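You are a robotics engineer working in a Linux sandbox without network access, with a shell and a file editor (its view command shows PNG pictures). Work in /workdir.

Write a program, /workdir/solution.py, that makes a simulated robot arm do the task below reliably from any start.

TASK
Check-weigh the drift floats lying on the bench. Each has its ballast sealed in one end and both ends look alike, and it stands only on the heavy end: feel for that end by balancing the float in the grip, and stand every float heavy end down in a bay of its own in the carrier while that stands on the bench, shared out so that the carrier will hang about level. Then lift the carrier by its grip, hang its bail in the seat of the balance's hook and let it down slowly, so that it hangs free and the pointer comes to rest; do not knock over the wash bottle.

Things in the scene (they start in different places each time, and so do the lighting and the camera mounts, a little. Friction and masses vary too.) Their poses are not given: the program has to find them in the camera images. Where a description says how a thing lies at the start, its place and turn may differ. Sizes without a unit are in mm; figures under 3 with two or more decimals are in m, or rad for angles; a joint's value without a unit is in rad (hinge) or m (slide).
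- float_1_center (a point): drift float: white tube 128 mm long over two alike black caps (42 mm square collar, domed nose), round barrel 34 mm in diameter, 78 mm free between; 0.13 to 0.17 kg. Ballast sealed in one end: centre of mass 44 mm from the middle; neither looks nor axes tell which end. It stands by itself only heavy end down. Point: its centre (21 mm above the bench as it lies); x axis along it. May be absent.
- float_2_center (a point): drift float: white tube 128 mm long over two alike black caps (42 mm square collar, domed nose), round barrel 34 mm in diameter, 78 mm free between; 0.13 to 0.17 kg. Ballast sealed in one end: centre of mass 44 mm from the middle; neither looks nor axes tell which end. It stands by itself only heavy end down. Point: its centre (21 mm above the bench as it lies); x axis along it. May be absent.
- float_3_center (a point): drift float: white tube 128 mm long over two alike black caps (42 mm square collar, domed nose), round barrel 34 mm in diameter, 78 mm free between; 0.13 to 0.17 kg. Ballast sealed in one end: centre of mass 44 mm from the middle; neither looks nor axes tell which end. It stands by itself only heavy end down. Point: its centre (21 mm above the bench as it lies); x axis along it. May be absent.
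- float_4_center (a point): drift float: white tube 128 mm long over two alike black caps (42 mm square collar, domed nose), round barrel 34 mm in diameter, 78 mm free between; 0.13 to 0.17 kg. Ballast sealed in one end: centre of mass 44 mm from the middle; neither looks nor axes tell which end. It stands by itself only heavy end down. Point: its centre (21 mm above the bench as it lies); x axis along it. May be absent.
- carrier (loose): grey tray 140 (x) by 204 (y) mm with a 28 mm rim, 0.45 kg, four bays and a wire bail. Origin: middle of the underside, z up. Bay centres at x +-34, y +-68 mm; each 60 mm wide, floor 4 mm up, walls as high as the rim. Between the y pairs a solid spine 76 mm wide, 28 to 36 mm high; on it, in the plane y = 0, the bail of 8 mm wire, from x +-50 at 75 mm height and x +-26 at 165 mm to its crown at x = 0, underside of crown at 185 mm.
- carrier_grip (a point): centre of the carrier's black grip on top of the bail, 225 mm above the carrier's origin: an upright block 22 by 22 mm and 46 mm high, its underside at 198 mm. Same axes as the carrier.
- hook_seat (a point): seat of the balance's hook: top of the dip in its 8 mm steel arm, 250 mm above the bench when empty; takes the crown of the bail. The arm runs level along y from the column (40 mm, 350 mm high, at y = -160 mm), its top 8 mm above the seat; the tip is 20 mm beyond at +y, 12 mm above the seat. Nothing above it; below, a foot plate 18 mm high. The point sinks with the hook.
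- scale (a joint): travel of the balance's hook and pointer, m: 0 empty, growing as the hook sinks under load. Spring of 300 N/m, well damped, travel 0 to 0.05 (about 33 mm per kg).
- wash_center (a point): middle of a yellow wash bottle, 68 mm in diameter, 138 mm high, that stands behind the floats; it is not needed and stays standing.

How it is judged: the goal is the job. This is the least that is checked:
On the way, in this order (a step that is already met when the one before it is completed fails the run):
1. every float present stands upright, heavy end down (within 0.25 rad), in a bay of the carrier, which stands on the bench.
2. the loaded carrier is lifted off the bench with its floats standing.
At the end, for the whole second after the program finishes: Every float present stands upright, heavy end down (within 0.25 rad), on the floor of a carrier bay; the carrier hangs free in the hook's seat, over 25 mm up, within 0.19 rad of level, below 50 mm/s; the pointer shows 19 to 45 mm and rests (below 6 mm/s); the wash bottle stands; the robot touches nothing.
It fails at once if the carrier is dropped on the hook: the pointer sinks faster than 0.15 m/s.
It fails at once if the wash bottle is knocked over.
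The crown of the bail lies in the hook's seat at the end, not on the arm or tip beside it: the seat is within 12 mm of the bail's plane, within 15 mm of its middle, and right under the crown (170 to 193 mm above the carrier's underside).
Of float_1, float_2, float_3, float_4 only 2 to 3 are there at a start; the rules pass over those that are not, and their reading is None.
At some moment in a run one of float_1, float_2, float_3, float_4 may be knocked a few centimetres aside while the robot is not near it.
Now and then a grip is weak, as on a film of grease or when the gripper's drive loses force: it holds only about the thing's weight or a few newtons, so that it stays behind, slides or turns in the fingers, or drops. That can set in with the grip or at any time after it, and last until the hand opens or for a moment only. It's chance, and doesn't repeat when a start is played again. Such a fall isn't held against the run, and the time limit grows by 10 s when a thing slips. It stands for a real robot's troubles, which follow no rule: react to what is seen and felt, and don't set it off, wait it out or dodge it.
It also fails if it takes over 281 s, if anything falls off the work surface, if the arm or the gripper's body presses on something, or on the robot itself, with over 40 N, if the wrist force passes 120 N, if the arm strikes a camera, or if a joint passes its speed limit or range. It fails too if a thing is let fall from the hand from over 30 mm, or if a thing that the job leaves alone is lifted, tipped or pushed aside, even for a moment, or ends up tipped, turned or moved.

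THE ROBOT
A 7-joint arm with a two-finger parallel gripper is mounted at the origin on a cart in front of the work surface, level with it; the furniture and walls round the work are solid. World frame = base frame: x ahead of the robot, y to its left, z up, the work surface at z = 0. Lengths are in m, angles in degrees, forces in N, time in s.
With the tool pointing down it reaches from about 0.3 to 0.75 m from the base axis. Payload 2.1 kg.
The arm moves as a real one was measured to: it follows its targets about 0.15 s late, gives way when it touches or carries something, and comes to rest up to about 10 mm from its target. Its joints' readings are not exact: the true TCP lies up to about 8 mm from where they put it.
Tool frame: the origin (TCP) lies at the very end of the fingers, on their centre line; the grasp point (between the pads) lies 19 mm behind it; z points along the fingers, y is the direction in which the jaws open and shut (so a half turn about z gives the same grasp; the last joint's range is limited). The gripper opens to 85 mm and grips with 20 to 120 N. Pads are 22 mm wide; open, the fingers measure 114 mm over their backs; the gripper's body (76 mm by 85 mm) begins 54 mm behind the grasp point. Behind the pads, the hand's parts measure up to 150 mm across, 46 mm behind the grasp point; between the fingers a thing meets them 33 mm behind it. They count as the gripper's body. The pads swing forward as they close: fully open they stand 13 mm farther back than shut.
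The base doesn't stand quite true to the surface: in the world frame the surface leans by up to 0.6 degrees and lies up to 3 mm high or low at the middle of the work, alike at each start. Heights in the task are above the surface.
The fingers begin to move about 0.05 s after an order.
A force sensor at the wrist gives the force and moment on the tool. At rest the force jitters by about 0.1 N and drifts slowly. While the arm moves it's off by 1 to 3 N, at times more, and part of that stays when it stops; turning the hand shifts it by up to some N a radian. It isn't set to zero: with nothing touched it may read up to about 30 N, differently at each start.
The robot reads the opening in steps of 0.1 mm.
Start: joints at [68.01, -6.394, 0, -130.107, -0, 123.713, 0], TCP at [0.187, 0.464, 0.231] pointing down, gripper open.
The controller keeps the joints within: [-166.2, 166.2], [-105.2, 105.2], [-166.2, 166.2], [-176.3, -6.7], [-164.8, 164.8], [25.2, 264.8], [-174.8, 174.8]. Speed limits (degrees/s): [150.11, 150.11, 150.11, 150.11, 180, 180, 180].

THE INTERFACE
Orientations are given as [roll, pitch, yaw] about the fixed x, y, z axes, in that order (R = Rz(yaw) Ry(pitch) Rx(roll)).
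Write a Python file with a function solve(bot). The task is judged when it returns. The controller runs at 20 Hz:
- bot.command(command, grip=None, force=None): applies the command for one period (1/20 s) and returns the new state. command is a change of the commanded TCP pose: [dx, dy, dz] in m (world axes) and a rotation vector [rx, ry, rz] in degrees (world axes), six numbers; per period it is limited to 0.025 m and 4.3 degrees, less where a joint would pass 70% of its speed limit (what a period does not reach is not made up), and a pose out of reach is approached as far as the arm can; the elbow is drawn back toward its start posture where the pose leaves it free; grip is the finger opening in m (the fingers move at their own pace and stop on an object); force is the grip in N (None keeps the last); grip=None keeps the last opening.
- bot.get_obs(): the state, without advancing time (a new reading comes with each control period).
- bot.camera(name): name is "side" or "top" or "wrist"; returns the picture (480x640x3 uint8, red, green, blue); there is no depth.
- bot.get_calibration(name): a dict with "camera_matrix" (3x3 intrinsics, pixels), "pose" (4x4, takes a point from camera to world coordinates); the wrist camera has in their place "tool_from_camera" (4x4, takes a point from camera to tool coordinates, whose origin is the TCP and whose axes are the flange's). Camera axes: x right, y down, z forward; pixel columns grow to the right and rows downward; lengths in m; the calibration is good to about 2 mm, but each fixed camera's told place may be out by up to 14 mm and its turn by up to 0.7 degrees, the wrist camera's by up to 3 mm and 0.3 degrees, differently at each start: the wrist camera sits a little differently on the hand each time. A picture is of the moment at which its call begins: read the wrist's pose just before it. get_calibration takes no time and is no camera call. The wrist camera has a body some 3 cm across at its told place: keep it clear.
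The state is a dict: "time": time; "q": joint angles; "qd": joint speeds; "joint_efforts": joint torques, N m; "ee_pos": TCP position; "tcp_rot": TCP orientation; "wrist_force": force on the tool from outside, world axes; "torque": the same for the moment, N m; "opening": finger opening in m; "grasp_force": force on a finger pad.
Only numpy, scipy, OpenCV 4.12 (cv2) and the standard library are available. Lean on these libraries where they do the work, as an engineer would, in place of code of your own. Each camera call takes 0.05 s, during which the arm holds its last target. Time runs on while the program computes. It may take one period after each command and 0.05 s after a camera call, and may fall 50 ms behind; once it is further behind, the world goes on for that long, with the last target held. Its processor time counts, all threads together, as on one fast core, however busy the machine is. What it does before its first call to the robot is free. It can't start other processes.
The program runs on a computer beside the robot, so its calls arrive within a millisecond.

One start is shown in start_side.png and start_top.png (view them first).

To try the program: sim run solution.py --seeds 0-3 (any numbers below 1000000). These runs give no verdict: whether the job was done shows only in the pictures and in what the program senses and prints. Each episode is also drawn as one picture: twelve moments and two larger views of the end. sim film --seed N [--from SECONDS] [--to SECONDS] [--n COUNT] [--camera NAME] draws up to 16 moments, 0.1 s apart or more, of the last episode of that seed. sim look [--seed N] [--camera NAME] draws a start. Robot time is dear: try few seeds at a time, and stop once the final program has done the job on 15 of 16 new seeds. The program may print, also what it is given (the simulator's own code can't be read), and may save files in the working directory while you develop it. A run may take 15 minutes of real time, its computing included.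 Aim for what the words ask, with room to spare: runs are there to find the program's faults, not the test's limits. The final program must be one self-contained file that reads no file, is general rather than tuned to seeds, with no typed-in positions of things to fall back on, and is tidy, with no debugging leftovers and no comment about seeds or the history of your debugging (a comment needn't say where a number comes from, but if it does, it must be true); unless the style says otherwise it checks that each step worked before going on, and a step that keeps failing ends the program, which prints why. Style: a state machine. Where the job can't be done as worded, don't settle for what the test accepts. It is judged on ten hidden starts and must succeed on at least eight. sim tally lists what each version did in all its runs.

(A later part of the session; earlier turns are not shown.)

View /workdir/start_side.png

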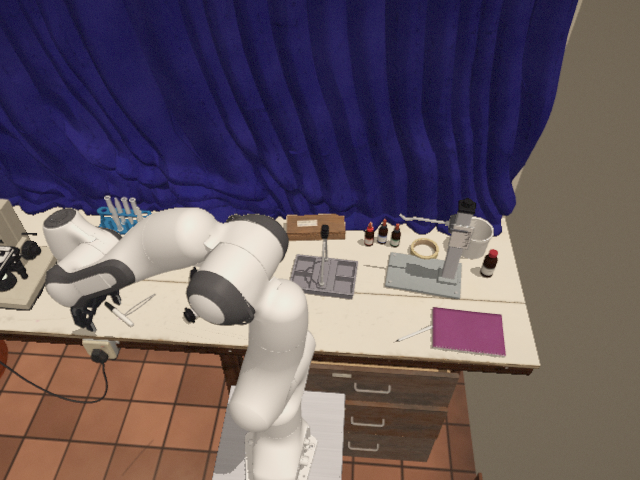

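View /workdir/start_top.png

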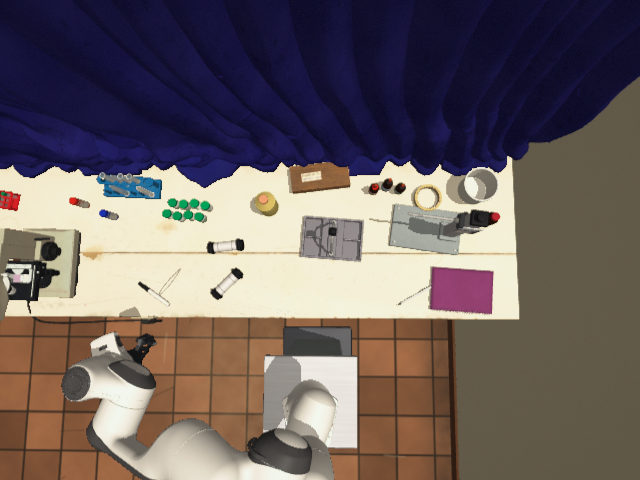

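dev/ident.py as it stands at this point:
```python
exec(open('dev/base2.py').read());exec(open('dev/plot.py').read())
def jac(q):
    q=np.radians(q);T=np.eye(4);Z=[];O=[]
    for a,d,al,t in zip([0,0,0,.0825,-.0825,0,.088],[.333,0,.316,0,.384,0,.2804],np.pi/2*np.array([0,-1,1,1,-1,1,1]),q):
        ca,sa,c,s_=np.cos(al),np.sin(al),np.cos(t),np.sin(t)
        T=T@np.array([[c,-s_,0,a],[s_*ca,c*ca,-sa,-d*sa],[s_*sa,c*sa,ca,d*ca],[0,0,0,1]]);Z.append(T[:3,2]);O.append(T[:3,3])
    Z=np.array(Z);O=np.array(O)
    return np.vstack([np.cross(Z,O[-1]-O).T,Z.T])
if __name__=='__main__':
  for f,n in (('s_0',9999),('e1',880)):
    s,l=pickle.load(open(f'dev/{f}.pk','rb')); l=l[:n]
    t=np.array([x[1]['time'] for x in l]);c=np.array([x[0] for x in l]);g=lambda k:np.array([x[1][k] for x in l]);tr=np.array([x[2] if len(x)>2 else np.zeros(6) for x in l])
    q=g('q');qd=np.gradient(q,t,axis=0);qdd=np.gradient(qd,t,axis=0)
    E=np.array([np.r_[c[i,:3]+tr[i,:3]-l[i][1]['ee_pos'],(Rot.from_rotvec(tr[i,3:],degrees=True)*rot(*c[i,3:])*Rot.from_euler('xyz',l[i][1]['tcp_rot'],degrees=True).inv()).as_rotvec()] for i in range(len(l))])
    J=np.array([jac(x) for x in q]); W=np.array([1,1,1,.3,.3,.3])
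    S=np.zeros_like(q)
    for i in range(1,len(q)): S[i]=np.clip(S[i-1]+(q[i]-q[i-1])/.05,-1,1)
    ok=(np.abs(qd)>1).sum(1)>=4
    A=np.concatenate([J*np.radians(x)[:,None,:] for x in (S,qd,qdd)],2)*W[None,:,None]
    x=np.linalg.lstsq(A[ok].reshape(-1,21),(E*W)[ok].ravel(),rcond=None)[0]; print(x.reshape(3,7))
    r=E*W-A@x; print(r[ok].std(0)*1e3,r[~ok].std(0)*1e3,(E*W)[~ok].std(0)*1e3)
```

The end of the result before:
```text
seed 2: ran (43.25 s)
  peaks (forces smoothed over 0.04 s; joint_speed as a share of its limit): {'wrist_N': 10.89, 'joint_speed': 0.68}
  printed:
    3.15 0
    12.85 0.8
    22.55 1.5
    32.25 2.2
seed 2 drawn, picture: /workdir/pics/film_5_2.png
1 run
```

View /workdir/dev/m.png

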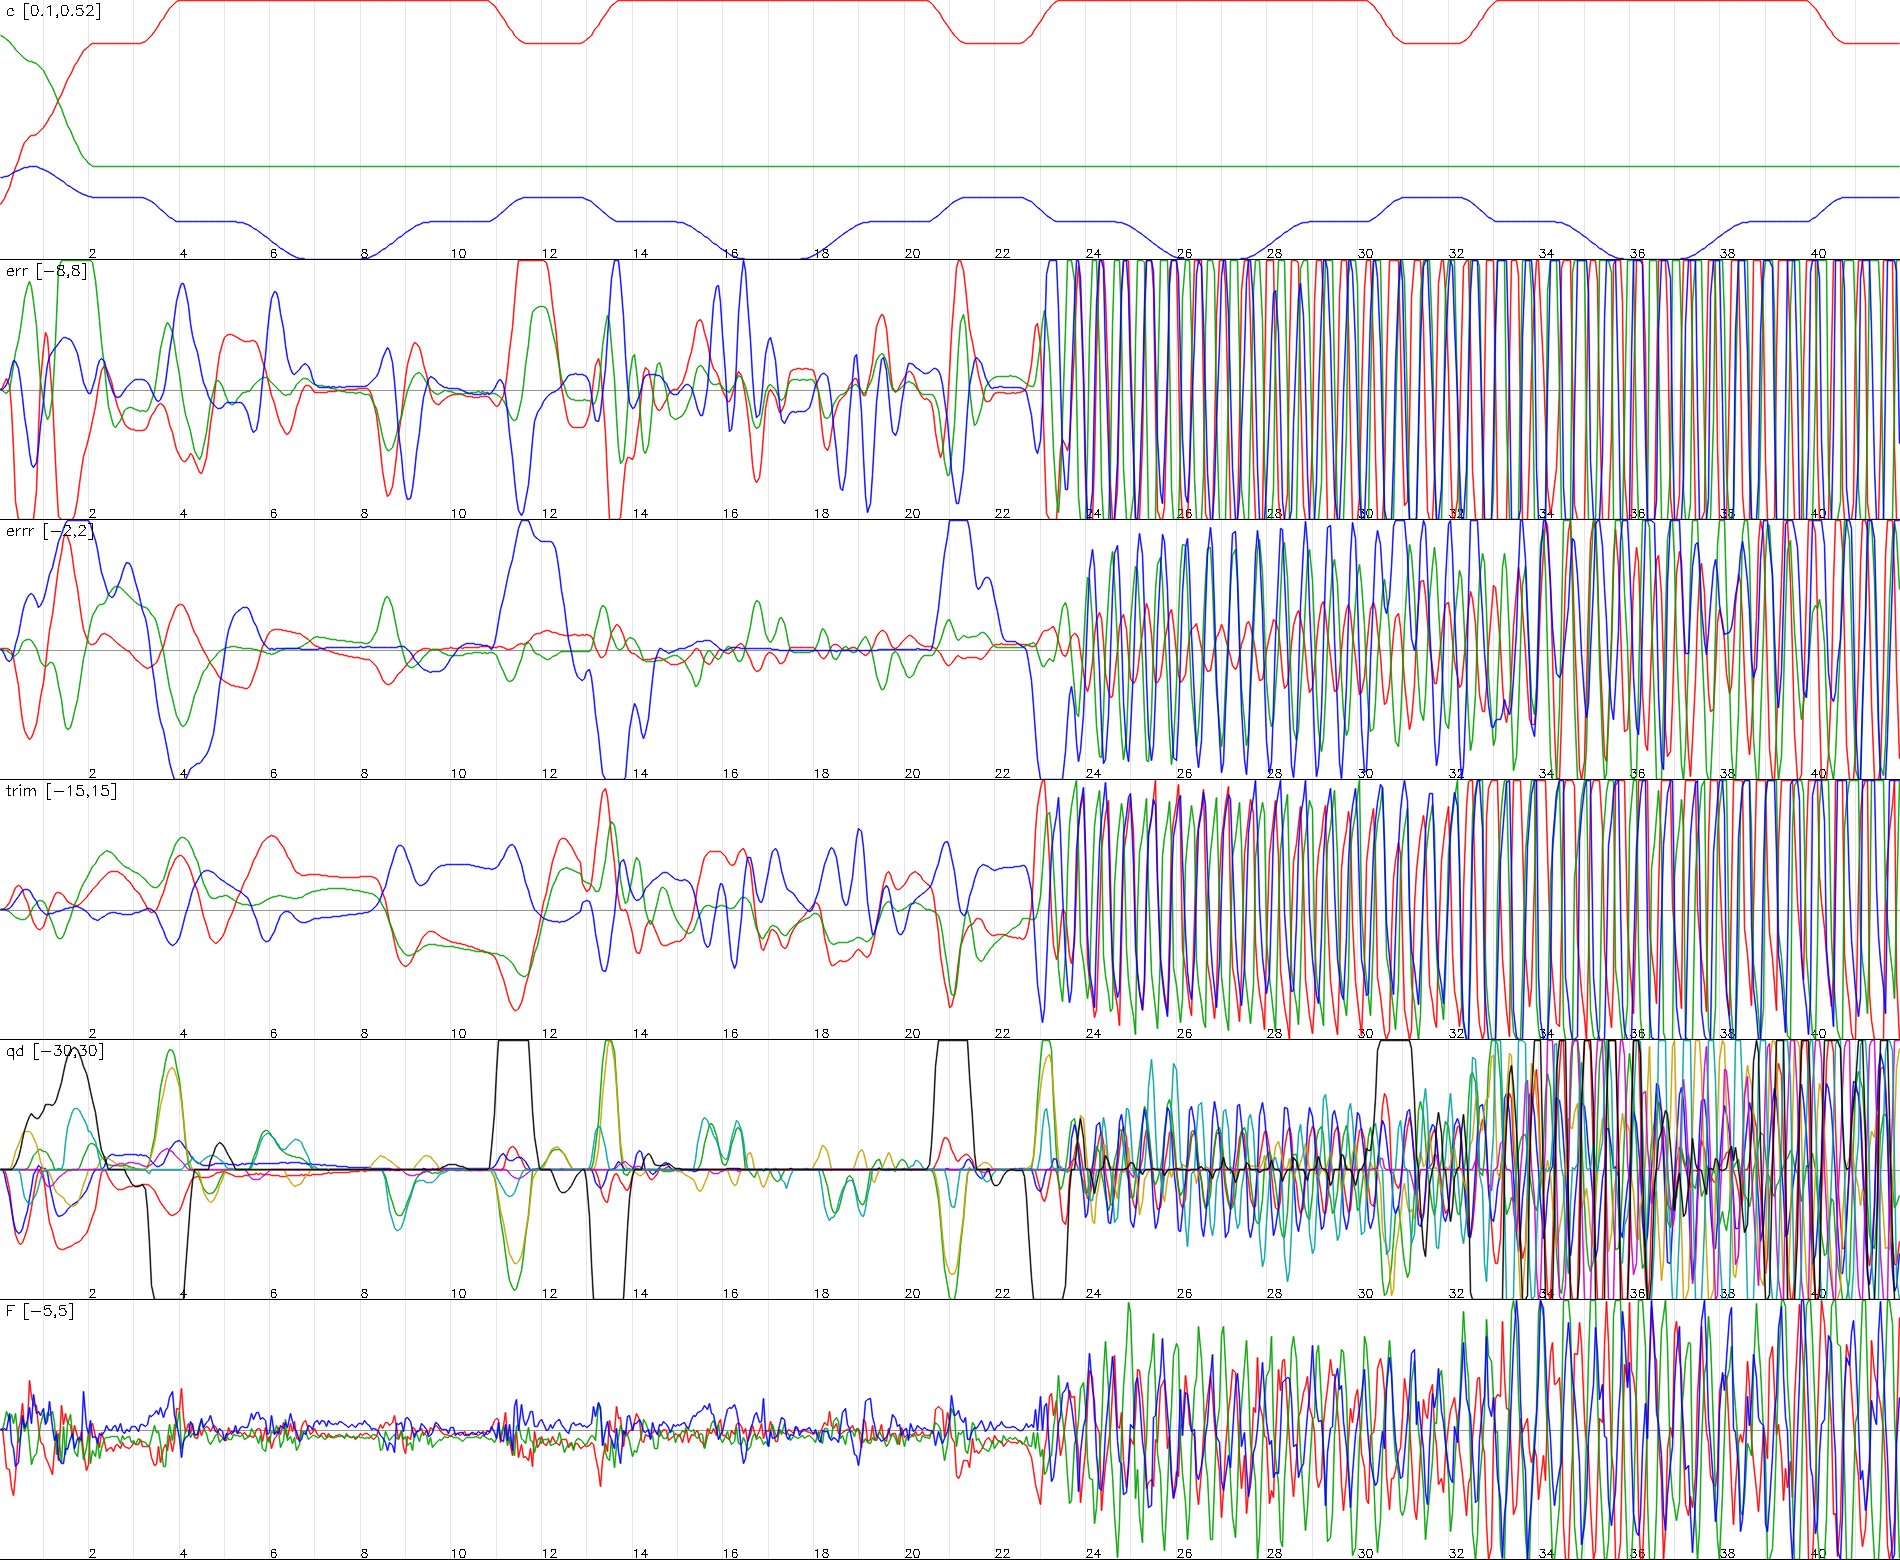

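```bash
cd /workdir; mkdir -p dev/top; cat dev/base2.py > dev/p4.py; cat >> dev/p4.py <<'E'
def solve(bot):
    a=Arm(bot); s=a.shot('top'); a.save('top/%d'%(int(s['img'].sum())%100000))
E
sim run dev/p4.py --seeds 0-23 | tail -1; python3 -c "
exec(open('dev/base2.py').read())
import glob
c=[]
for f in sorted(glob.glob('dev/top/*.pk')):
    s=pickle.load(open(f,'rb'))[0][0]
    A=np.array([[0,-.0025,.82],[-.0025,0,.55],[0,0,0],[0,0,1]]);H=s['K']@np.linalg.inv(s['P'])[:3]@A
    c.append(cv2.warpPerspective(s['img'][...,::-1],H,(490,230),flags=cv2.WARP_INVERSE_MAP|cv2.INTER_LINEAR))
cv2.imwrite('dev/m.png',np.vstack([np.hstack(c[i:i+4]) for i in range(0,24,4)]))
s,l=pickle.load(open('dev/s_0.pk','rb'))
cv2.imwrite('dev/m2.png',np.vstack([cv2.resize(s[i]['img'][y:y+120,x:x+400,::-1],None,fx=4,fy=4,interpolation=cv2.INTER_CUBIC) for i,x,y in ((8,0,220),(9,0,130),(11,0,240))]))
"
```

View /workdir/dev/m.png

View /workdir/dev/m2.png

```text
24 run
```

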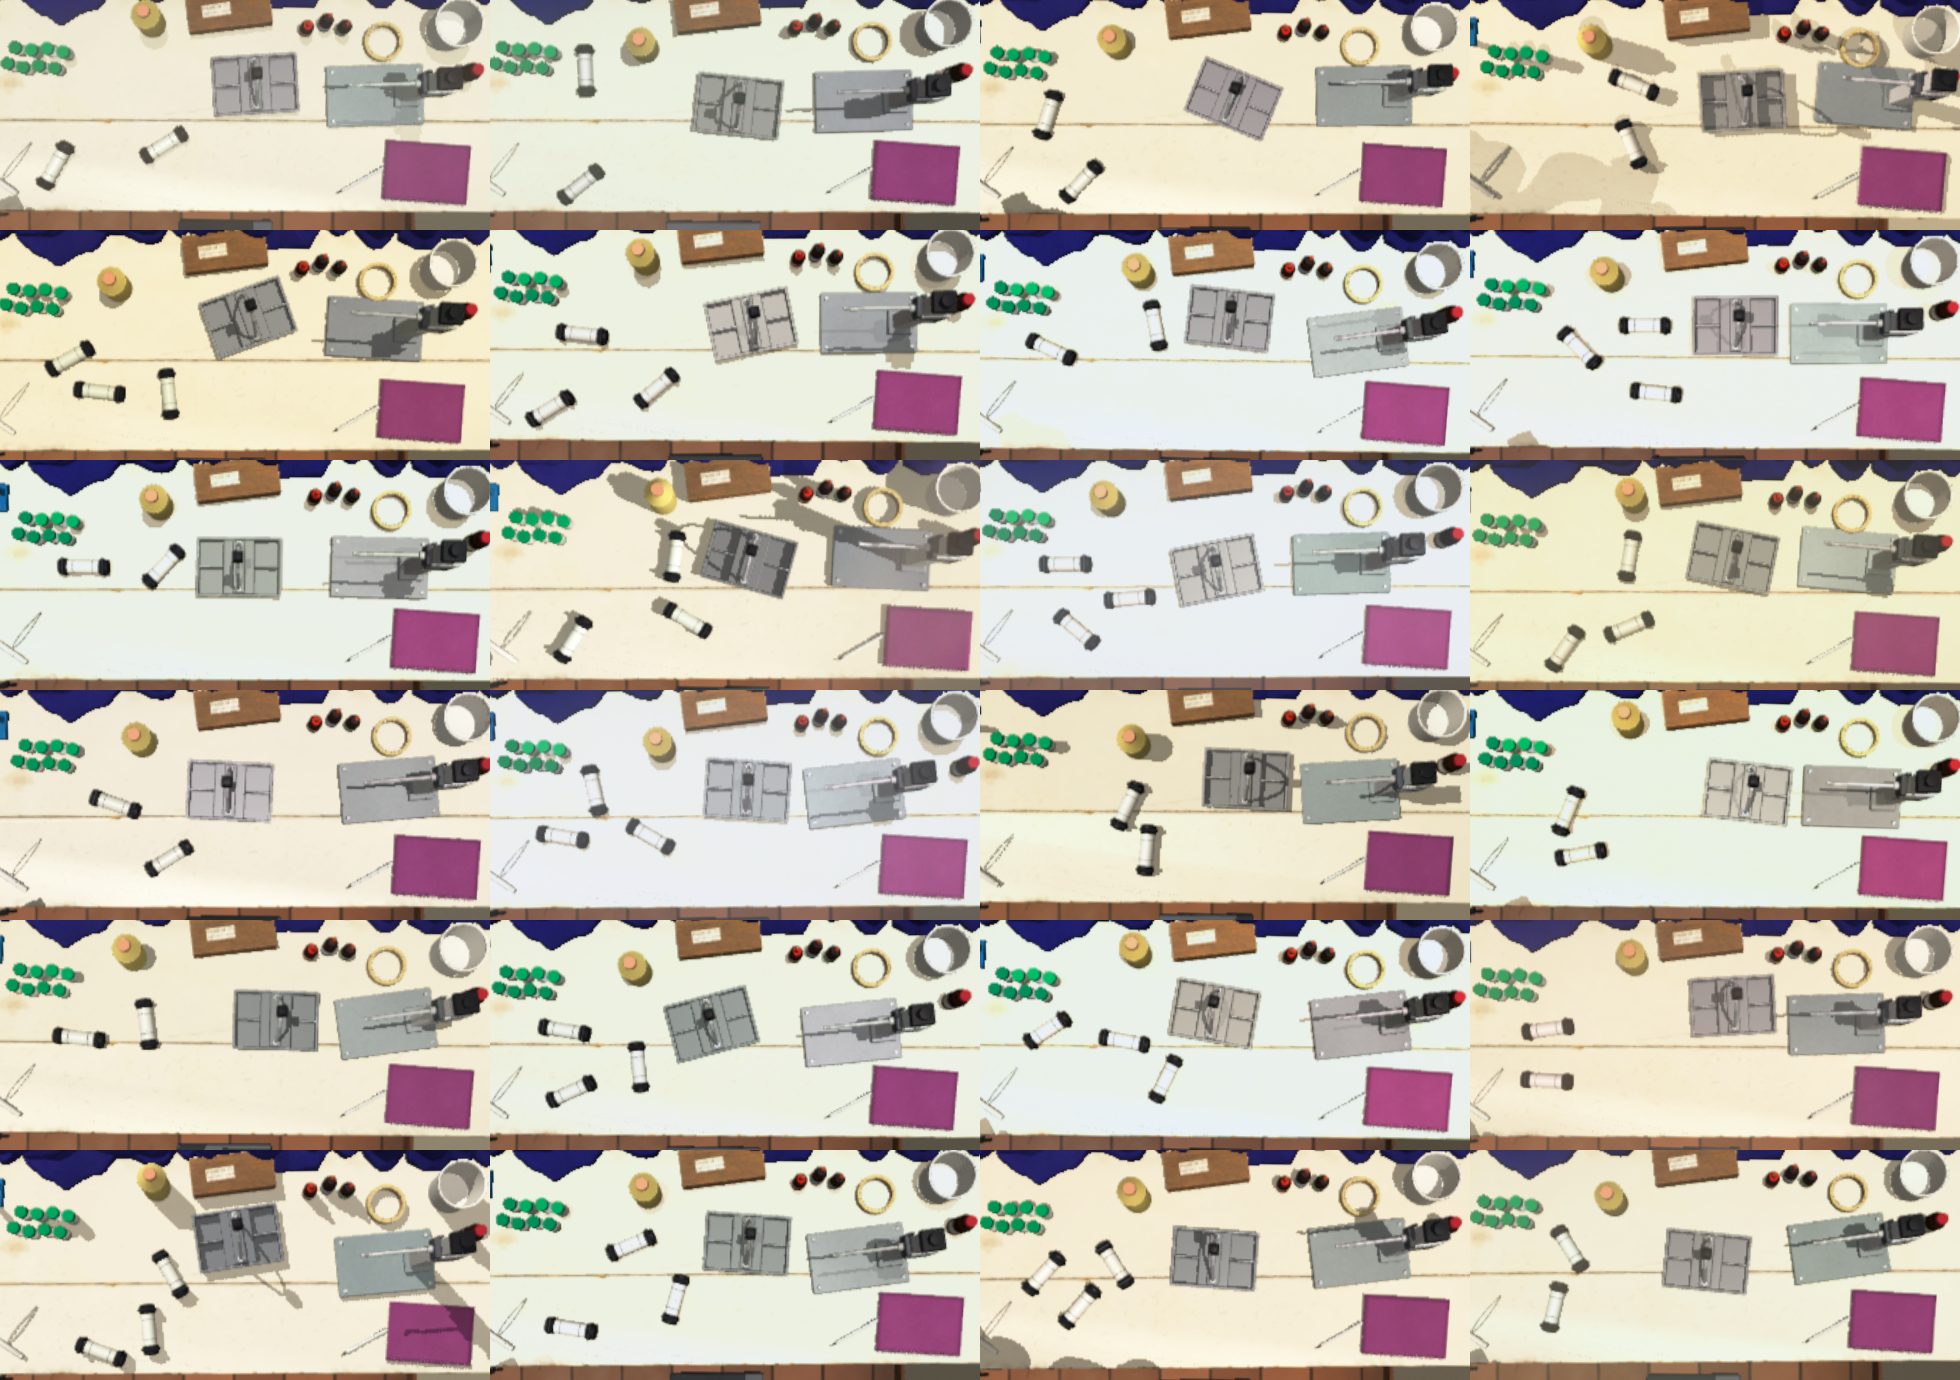

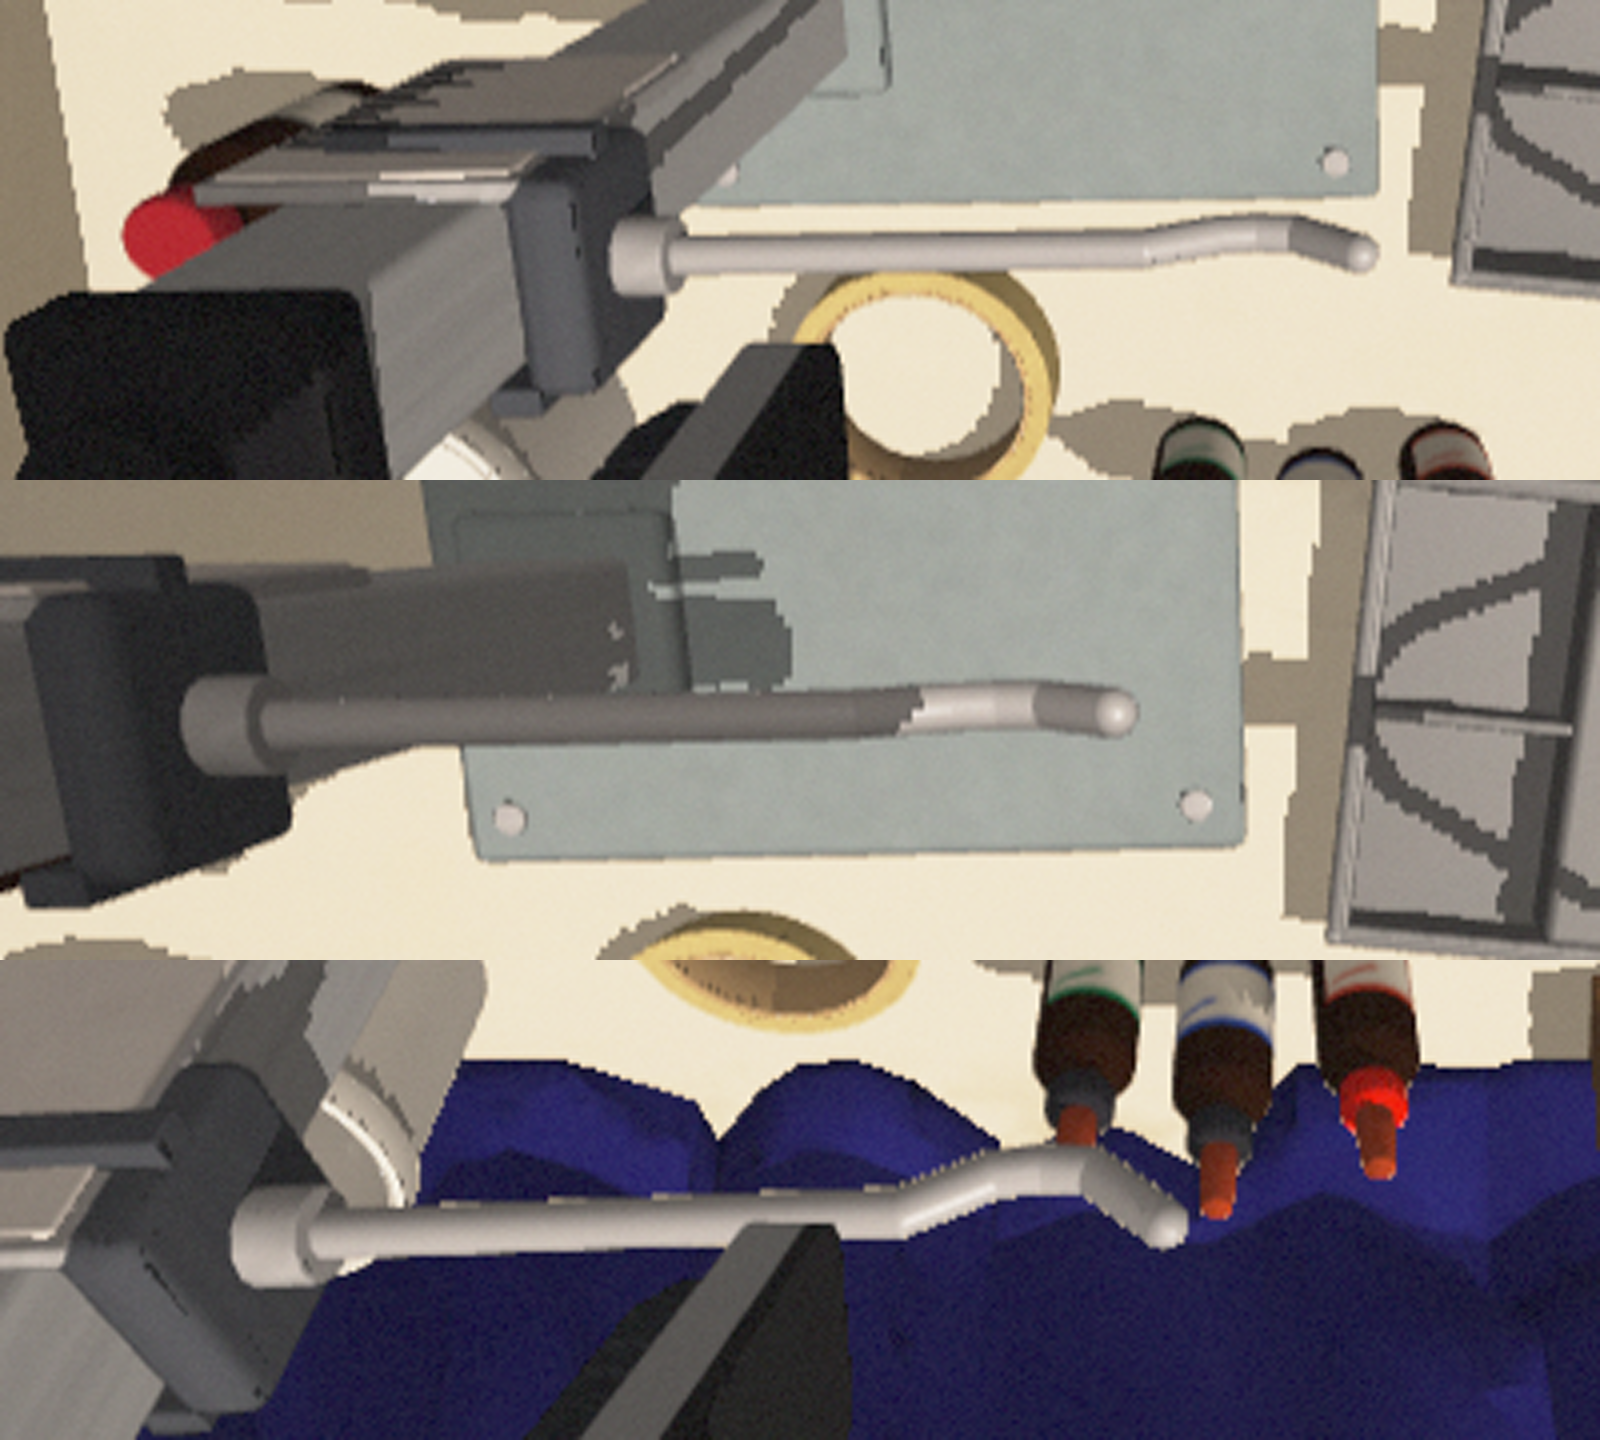

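```bash
cd /workdir; cat > dev/a_vision.py <<'E'
"""Check-weigh the drift floats.

Each float is balanced in the grip to find its heavy end, stood on that end on the bench, taken
again from above and lowered into a bay. The loaded carrier is then hung on the balance's hook.

A pose is [x, y, z, yaw, pitch, roll], in m and degrees. The hand never rolls (its jaws stay
level), so a hand pose is [x, y, z, yaw, pitch], with pitch 0 for fingers pointing down.
"""
from collections import namedtuple
from itertools import combinations, product

import cv2
import numpy as np
from scipy import ndimage, optimize, spatial
from scipy.spatial.transform import Rotation

cv2.setNumThreads(1)


class Fault(Exception):
    """A step did not do what it should."""


def require(condition, why):
    if not condition:
        raise Fault(why)


# ------------------------------------------------------------------------------------- geometry

UP = np.array([0.0, 0.0, 1.0])


def make_pose(position, yaw=0.0, pitch=0.0):
    return np.array([*position, yaw, pitch, 0.0])


def turn(pose):
    return Rotation.from_euler("ZYX", pose[3:], degrees=True)


def place(pose, points):
    """Points of a thing's own frame, in the world."""
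    return turn(pose).apply(points) + pose[:3]


def hand_turn(yaw, pitch):
    return Rotation.from_euler("ZYX", [yaw, pitch, 180.0], degrees=True)


def heading(yaw):
    return np.array([np.cos(np.radians(yaw)), np.sin(np.radians(yaw)), 0.0])


def azimuth(vector):
    return np.degrees(np.arctan2(vector[1], vector[0]))


def nearest_angle(angle, target, period=360.0):
    """The angle, give or take whole periods, that lies nearest to the target."""
    return angle + period * np.round((target - angle) / period)


def apart(a, b):
    """Distance as seen from above."""
    return np.hypot(a[0] - b[0], a[1] - b[1])


def at_height(position, z):
    return np.array([position[0], position[1], z])


def spread(span, step):
    count = int(round(span / step))
    return np.arange(-count, count + 1) * step


# --------------------------------------------------------------------------------------- shapes
# A shape is a list of convex parts, given in mm. A dark part is darker than whatever lies
# behind it. A part that is not solid is a mere outline: it hides nothing.

Part = namedtuple("Part", "points dark solid")


def part(points, dark=False, solid=True):
    return Part(np.array(points, float) / 1000, dark, solid)


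def box(xs, ys, zs):
    return list(product(xs, ys, zs))


def ring(radius, z):
    return [radius * heading(a) + z * UP for a in range(0, 360, 15)]


def rounded_square(half, corner, z):
    return [(half - corner) * np.sqrt(2) * heading(a + 45) + corner * heading(a + b) + z * UP
            for a in range(0, 360, 90) for b in (0, 30, 60, 90)]


def ball(centre, radius):
    return [np.add(centre, p) for a in np.radians(range(-90, 91, 30))
            for p in ring(radius * np.cos(a), radius * np.sin(a))[::2]]


def float_cap(end):
    plug = ring(17.5, 39 * end) + ring(17.5, 61 * end) + ring(10, 63 * end) + [64 * end * UP]
    collar = [p for half, z in ((19, 44), (21, 47), (21, 51), (19, 54))
              for p in rounded_square(half, 3, z * end)]
    return [part(plug, dark=True), part(collar, dark=True)]


HOOK_BENDS = [(0, -115, 4), (0, -28, 4), (0, -7, -4), (0, 7, -4), (0, 20, 8)]

FLOAT = float_cap(1) + float_cap(-1) + [part(ring(17, -39) + ring(17, 39))]   # along its z axis
TRAY = [part(box((-70, 70), (-102, 102), (0, 28)), solid=False),
        part(box((-64, 64), (-96, 96), (28,)), solid=False)] + [
        part(box((2 * sx, 64 * sx), (38 * sy, 96 * sy), (28,)), solid=False)
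        for sx, sy in product((-1, 1), repeat=2)]
GRIP = [part(rounded_square(11, 3, 198) + rounded_square(11, 3, 246), dark=True)]
PLATE = [part(box((-75, 75), (-210, 30), (-250, -232)), solid=False)]         # origin: the seat
HOOK = [part(ball(a, 4) + ball(b, 4)) for a, b in zip(HOOK_BENDS, HOOK_BENDS[1:])]


# --------------------------------------------------------------------------------------- vision

class View:
    """A picture and the place of the camera that took it."""

    def __init__(self, image, matrix, camera, hidden=None):
        self.image, self.matrix, self.eye = image, matrix, camera[:3, 3]
        self.projection = matrix @ np.linalg.inv(camera)[:3]
        self.clear = np.ones(image.shape[:2], np.uint8)
        if hidden is not None:
            cv2.fillPoly(self.clear, [np.array(hidden)], 0)
        self.slopes = {}

    def project(self, points):
        h = points @ self.projection[:, :3].T + self.projection[:, 3]
        return h[..., :2] / np.maximum(h[..., 2:], 1e-3)

    def slide_to(self, point, z):
        """The point at height z on the same line of sight."""
        ray = point - self.eye
        return self.eye + ray * (z - self.eye[2]) / ray[2]

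    def pixel_size(self, point):
        return np.linalg.norm(point - self.eye) / self.matrix[0, 0]

    def sees(self, pixels):
        return sample(self.clear, pixels[None], cv2.INTER_NEAREST)[0] > 0

    def plan(self, z):
        """The picture laid flat on the plane at height z, and where it shows anything."""
        cell_to_world = np.array([[0, PLAN_CELL, PLAN_CORNER[0]], [PLAN_CELL, 0, PLAN_CORNER[1]],
                                  [0, 0, z], [0, 0, 1]])
        return [cv2.warpPerspective(layer, self.projection @ cell_to_world, PLAN_SIZE,
                                    flags=cv2.WARP_INVERSE_MAP | cv2.INTER_LINEAR)
                for layer in (self.image, self.clear)]

    def edge_strength(self, pixels, outline, blur):
        """0 to 1: how much of an edge runs across the outline's normals at these pixels."""
        if blur not in self.slopes:
            level = cv2.GaussianBlur(np.log(self.image.astype(np.float32) + 25), (0, 0), blur)
            self.slopes[blur] = [cv2.Sobel(level, cv2.CV_32F, dx, 1 - dx, scale=blur / 8)
                                 * self.clear[..., None] for dx in (1, 0)]
        du, dv = (sample(slope, pixels) for slope in self.slopes[blur])
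        normals = outline.normals.astype(np.float32)
        across = du * normals[:, :1] + dv * normals[:, 1:]
        along = du * normals[:, 1:] - dv * normals[:, :1]
        third = np.full(3, 1 / 3, np.float32)
        size = np.where(outline.dark, across @ third, np.abs(across) @ third)
        size = np.maximum(size - 0.5 * np.abs(along) @ third, 0)
        return size / (size + np.where(outline.dark, 0.1, 0.04).astype(np.float32))


# The plan covers all that the arm can reach in front of it; rows run along x, columns along y.
PLAN_CELL, PLAN_CORNER, PLAN_SIZE = 0.003, np.array([0.2, -0.66]), (440, 210)
Outline = namedtuple("Outline", "points normals dark")


def plan_points(cells, z):
    cells = np.reshape(cells, (-1, 2))
    return np.c_[PLAN_CORNER + cells * PLAN_CELL, np.full(len(cells), z)]


def sample(layer, pixels, mode=cv2.INTER_LINEAR):
    return cv2.remap(layer, pixels.astype(np.float32), None, mode)


def outline_of(view, shape, pose, spacing=3.0):
    """Evenly spaced points of the shape that make its visible edges in this view."""
    hulls, depths, pieces = [], [], []
    for piece in shape:
        world = place(pose, piece.points)
        pixels = view.project(world)
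        order = cv2.convexHull(pixels.astype(np.float32), returnPoints=False)[:, 0]
        loop = np.r_[order, order[0]]
        sides = np.diff(pixels[loop], axis=0)
        lengths = np.linalg.norm(sides, axis=1) + 1e-9
        normals = sides[:, ::-1] * (1, -1) / lengths[:, None]
        marks = np.r_[0, np.cumsum(lengths)]
        at = np.arange(spacing / 2, min(marks[-1], 3000), spacing)
        points = np.column_stack([np.interp(at, marks, c) for c in piece.points[loop].T])
        pieces.append((points, normals[np.searchsorted(marks, at) - 1]))
        hulls.append((normals, np.sum(normals * pixels[order], axis=1)))
        depths.append(np.linalg.norm(world.mean(axis=0) - view.eye))
    found = []
    for i, (points, normals) in enumerate(pieces):
        pixels = view.project(place(pose, points))
        keep = view.sees(pixels)
        for j, other in enumerate(shape):
            if j != i and other.solid and (other.dark == shape[i].dark or depths[j] < depths[i]):
                keep &= np.max(pixels @ hulls[j][0].T - hulls[j][1], axis=1) > -0.3
        found.append((points[keep], normals[keep], np.full(keep.sum(), shape[i].dark)))
    return Outline(*map(np.concatenate, zip(*found)))


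def match(view, shape, pose):
    """0 to 1: how well the picture shows the shape at this pose."""
    outline = outline_of(view, shape, pose)
    if len(outline.points) < 15:
        return 0.0
    pixels = view.project(place(pose, outline.points))
    return float(view.edge_strength(pixels[None], outline, 1.0).mean())


def best_of(view, shape, pose, positions, yaws, blur):
    """The best matching pose among all these positions and yaws."""
    best = (-1.0, pose)
    for yaw in yaws:
        trial = np.r_[pose[:3], yaw, pose[4:]]
        outline = outline_of(view, shape, trial, spacing=5.0)
        if len(outline.points):
            points = turn(trial).apply(outline.points) + positions[:, None]
            scores = view.edge_strength(view.project(points), outline, blur).mean(axis=1)
            if scores.max() > best[0]:
                best = (scores.max(), np.r_[positions[scores.argmax()], trial[3:]])
    return best[1]


def search(view, shape, pose, span, yaw_span):
    """The best matching pose within a span (m) and a yaw span of the given one."""
    size = max(np.ptp(np.vstack([p.points for p in shape]), axis=0)[:2].max(), 0.06)
    for stride in (3.0, 1.0):
        step = max(stride * view.pixel_size(pose[:3]), span / 12)
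        yaw_step = min(np.degrees(2.5 * step / size), 10.0)
        shifts = np.array(box(spread(span, step), spread(span, step), [0]))
        pose = best_of(view, shape, pose, pose[:3] + shifts,
                       pose[3] + spread(yaw_span, yaw_step), 2.0 if stride > 1 else 1.0)
        span, yaw_span = step, min(yaw_span, yaw_step)
    return pose


def refine(views, shape, pose, doubt, reaches=(4, 3, 2, 2)):
    """Pull the shape's outline onto the nearest edges; returns the pose and its match.

    doubt gives for each of the six coordinates how far it may be out; 0 holds it fixed.
    """
    start, pose, doubt = pose, pose.copy(), np.array(doubt, float)
    free = np.flatnonzero(doubt)

    def moved(change):
        result = start.copy()
        result[free] += change * doubt[free]
        return result

    def misfit(change):
        trial = moved(change)
        gaps = [weights * np.sum((view.project(place(trial, outline.points)) - edges)
                                 * outline.normals, axis=1)
                for view, outline, edges, weights in pairs]
        return np.concatenate(gaps + [change])

    for reach in reaches:
        pairs = []
        for view in views:
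            outline = outline_of(view, shape, pose)
            if len(outline.points) < 15:
                return start, 0.0
            offsets = spread(reach, 0.25)
            pixels = view.project(place(pose, outline.points))
            strength = view.edge_strength(pixels + offsets[:, None, None] * outline.normals,
                                          outline, 1.0)
            peak = strength.argmax(axis=0)
            weights = strength.max(axis=0) * (np.abs(offsets[peak]) < reach)
            pairs.append((view, outline, pixels + offsets[peak, None] * outline.normals, weights))
        pose = moved(optimize.least_squares(misfit, (pose - start)[free] / doubt[free],
                                            loss="cauchy", f_scale=0.6, max_nfev=6).x)
    return pose, np.mean([match(view, shape, pose) for view in views])


def bench_balanced(plan):
    """The plan with the bench's own colour made 1 in each channel."""
    brightness = plan.sum(axis=2)
    bench = np.median(plan[brightness >= np.percentile(brightness[brightness > 0], 70)], axis=0)
    return plan.astype(np.float32) / bench.astype(np.float32)


def find_grey_slab(view, shape, z, allowed):
    """Coarse pose of the tray or the foot plate, whose origin is at height z."""
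    corners = shape[0].points
    top = z + corners[:, 2].max()
    plan = cv2.GaussianBlur(bench_balanced(view.plan(top)[0]), (0, 0), 1.5)
    grey = (plan.mean(axis=2) < 0.95) & (plan.min(axis=2) > 0.65 * plan.max(axis=2))
    inside = ndimage.distance_transform_edt(ndimage.binary_closing(grey, iterations=3))
    cells = np.argwhere(inside * PLAN_CELL > 0.045)
    middles = plan_points(cells[cells.sum(axis=1) % 2 == 0], z)
    middles = middles[allowed(middles)]
    require(len(middles), "nothing grey of the size of the carrier or the balance is in sight")
    middle = at_height(corners.mean(axis=0), 0)
    centred = [p._replace(points=p.points - middle) for p in shape]
    pose = best_of(view, centred, make_pose(np.median(middles, axis=0)), middles,
                   spread(36, 3), 1.0)
    pose[:3] = place(pose, -middle)
    return refine([view], shape, pose, [0.01, 0.01, 0, 5, 0, 0], reaches=(2, 2))


def find_bottle(view):
    """Middle of the largest solid yellow patch."""
    hue, saturation, value = cv2.split(cv2.cvtColor(bench_balanced(view.plan(0.08)[0]),
                                                    cv2.COLOR_RGB2HSV))
    yellow = (hue > 33) & (hue < 75) & (saturation > 0.33) & (value > 0.35)
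    yellow = ndimage.binary_opening(yellow)
    labels, count = ndimage.label(yellow)
    patches = [np.argwhere(labels == i + 1) for i in range(count)]
    require(patches, "the wash bottle is not in sight")
    centre, _ = cv2.minEnclosingCircle(max(patches, key=len).astype(np.float32))
    return plan_points(centre, 0.0)[0]


def find_bench(view):
    """For each plan cell, how far it lies inside the bench's edge."""
    bright = ndimage.binary_opening(bench_balanced(view.plan(0.0)[0]).min(axis=2) > 0.75,
                                    iterations=2)
    labels, _ = ndimage.label(ndimage.binary_closing(bright, iterations=3))
    largest = labels == np.argmax(np.bincount(labels[labels > 0]))
    bench = np.zeros(bright.shape, np.uint8)
    cv2.fillConvexPoly(bench, cv2.convexHull(cv2.findNonZero(largest.astype(np.uint8))), 1)
    return ndimage.distance_transform_edt(bench) * PLAN_CELL


def brightness_at(view, points):
    grey = cv2.blur(cv2.cvtColor(view.image, cv2.COLOR_RGB2GRAY), (5, 5))
    return sample(grey, view.project(points)[None])[0].astype(float)


def find_floats(view, bench_z):
    """Poses of the floats that lie or stand on the bench in this view."""
    plan, seen = view.plan(bench_z + 0.021)
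    shade = ndimage.gaussian_filter(np.where(seen, bench_balanced(plan).max(axis=2), 1), 2.5)
    spots = (shade == ndimage.minimum_filter(shade, 7)) & (shade < 0.55) & (
        shade < 0.75 * ndimage.gaussian_filter(shade, 9))
    caps = plan_points(np.argwhere(spots), bench_z + 0.021)
    guesses = [make_pose((a + b) / 2, azimuth(b - a), 90) for a, b in combinations(caps, 2)
               if 0.085 < apart(a, b) < 0.125]
    guesses += [make_pose(at_height(view.slide_to(cap, bench_z + 0.115), bench_z + 0.064))
                for cap in caps]
    found = []
    for pose in guesses:
        lying = pose[4] == 90
        if lying:
            cap_a, cap_b, *barrel = brightness_at(
                view, place(pose, np.outer([-0.05, 0.05, -0.015, 0, 0.015], UP)))
            if max(cap_a, cap_b) > 0.7 * min(barrel):
                continue
        elif any(covers(view, other, place(pose, 0.05 * UP)) for _, other in found):
            continue
        pose = search(view, FLOAT, pose, 0.008, 6 if lying else 45)
        pose, score = refine([view], FLOAT, pose, [0.01, 0.01, 0.003, 10, 0, 0], reaches=(3, 2))
        if score > FLOAT_MATCH:
            found.append((score, pose))
    floats = []
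    for _, pose in sorted(found, key=lambda item: -item[0]):
        if not any(covers(view, other, end) for other in floats
                   for end in place(pose, np.outer([-0.05, 0, 0.05], UP))):
            floats.append(pose)
    return floats


def covers(view, pose, point):
    """Whether the point is seen in line with the float at this pose."""
    axis = view.project(place(pose, np.outer(np.linspace(-0.055, 0.055, 12), UP)))
    gap = np.linalg.norm(axis - view.project(point), axis=1).min()
    return gap * view.pixel_size(pose[:3]) < 0.02


FLOAT_MATCH = 0.45
E
cat > dev/vis.py <<'E'
import pickle,glob,time,sys
np.set_printoptions(precision=4,suppress=True,linewidth=200)
HID=[(0,340),(150,290),(235,290),(235,412),(440,412),(440,290),(520,290),(640,340),(640,480),(0,480)]
def V(s): return View(s['img'],s['K'],s['P'],HID if s['name']=='wrist' else None)
def draw(v,items,sc=3,crop=None,gam=.7):
    im=cv2.resize((255*(v.image[...,::-1]/255.)**gam).astype(np.uint8),None,fx=sc,fy=sc,interpolation=cv2.INTER_CUBIC); P=[]
    for sh,p in items:
        o=outline_of(v,sh,p)
        if not len(o.points): continue
        px=(v.project(place(p,o.points))+.5)*sc-.5; P.append(px)
        for q in px: cv2.circle(im,tuple(int(round(x)) for x in q),1,(0,0,255),-1)
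    if crop:
        c=np.vstack(P); c=((c.min(0)+c.max(0))/2).astype(int); im=cv2.getRectSubPix(im,crop,tuple(map(float,c)))
    return im
def grid(c,n,fn='dev/m.png'):
    c=list(c)
    while len(c)%n: c.append(c[0]*0)
    cv2.imwrite(fn,np.vstack([np.hstack(c[i:i+n]) for i in range(0,len(c),n)]))
E
cat > dev/t1.py <<'E'
exec(open('dev/a_vision.py').read());exec(open('dev/vis.py').read())
s,l=pickle.load(open('dev/s_0.pk','rb')); e,l=pickle.load(open('dev/e1.pk','rb'))
out=[]
for i in (5,7,10):
    v=V(s[i]);t=time.time();p=search(v,TRAY,make_pose([.57,-.10,0],-2),.04,6);t1=time.time();p,sc=refine([v],TRAY,p,[.01,.01,.01,5,0,0]);print(i,p,sc,t1-t,time.time()-t1);out.append(draw(v,[(TRAY,p),(GRIP,p)],crop=(660,660)))
for i in (8,9,11):
    v=V(s[i]);p=search(v,PLATE,make_pose([.55,-.29,.25],0),.03,6);p,sc=refine([v],PLATE,p,[.01,.01,.01,5,0,0]);print(i,p,sc);
    q=search(v,HOOK,p,.01,0); q,sc=refine([v],HOOK,q,[.01,.01,.001,3,0,0]); print('  hook',q,sc)
    out.append(draw(v,[(PLATE,p),(HOOK,q)],crop=(660,660),sc=2))
for i,p in ((0,make_pose([.418,.126,.021],-6,90)),(1,make_pose([.418,.126,.021],-6,90)),(18,make_pose([.4,.29,.064],60,0))):
    v=V(e[i]);p=search(v,FLOAT,p,.01,6);p,sc=refine([v],FLOAT,p,[.01,.01,.01,5,0,0]);print(i,p,sc);out.append(draw(v,[(FLOAT,p)],crop=(660,660),sc=3 if i!=1 else 2,gam=.5))
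grid(out,3)
E
python3 dev/t1.py
```

View /workdir/dev/m.png

```text
5 [ 0.5822 -0.1211  0.0028 -4.2787  0.      0.    ] 0.5715349316596985 0.379962682723999 0.0392298698425293
7 [ 0.5834 -0.1186  0.0038 -4.3455  0.      0.    ] 0.6594883799552917 0.3913285732269287 0.033156633377075195
10 [ 0.5915 -0.1272  0.0024 -4.3552  0.      0.    ] 0.6226091980934143 0.12735867500305176 0.032645225524902344
8 [ 0.5538 -0.2949  0.2536  2.3531  0.      0.    ] 0.6315394639968872
  hook [ 0.5533 -0.295   0.2536  2.075   0.      0.    ] 0.6550270915031433
9 [ 0.5551 -0.2926  0.2535  2.0331  0.      0.    ] 0.6465983390808105
  hook [ 0.5532 -0.2945  0.2532  2.336   0.      0.    ] 0.5712886452674866
11 [ 0.555  -0.2885  0.2532  2.5212  0.      0.    ] 0.6137640476226807
  hook [ 0.5561 -0.2928  0.2536  4.1912  0.      0.    ] 0.758877158164978
0 [ 0.4191  0.1258  0.0213 -5.8763 90.      0.    ] 0.6203407049179077
1 [ 0.4179  0.127   0.0219 -5.7162 90.      0.    ] 0.6458926200866699
18 [ 0.4134  0.2843  0.0614 58.5367  0.      0.    ] 0.714191198348999
```

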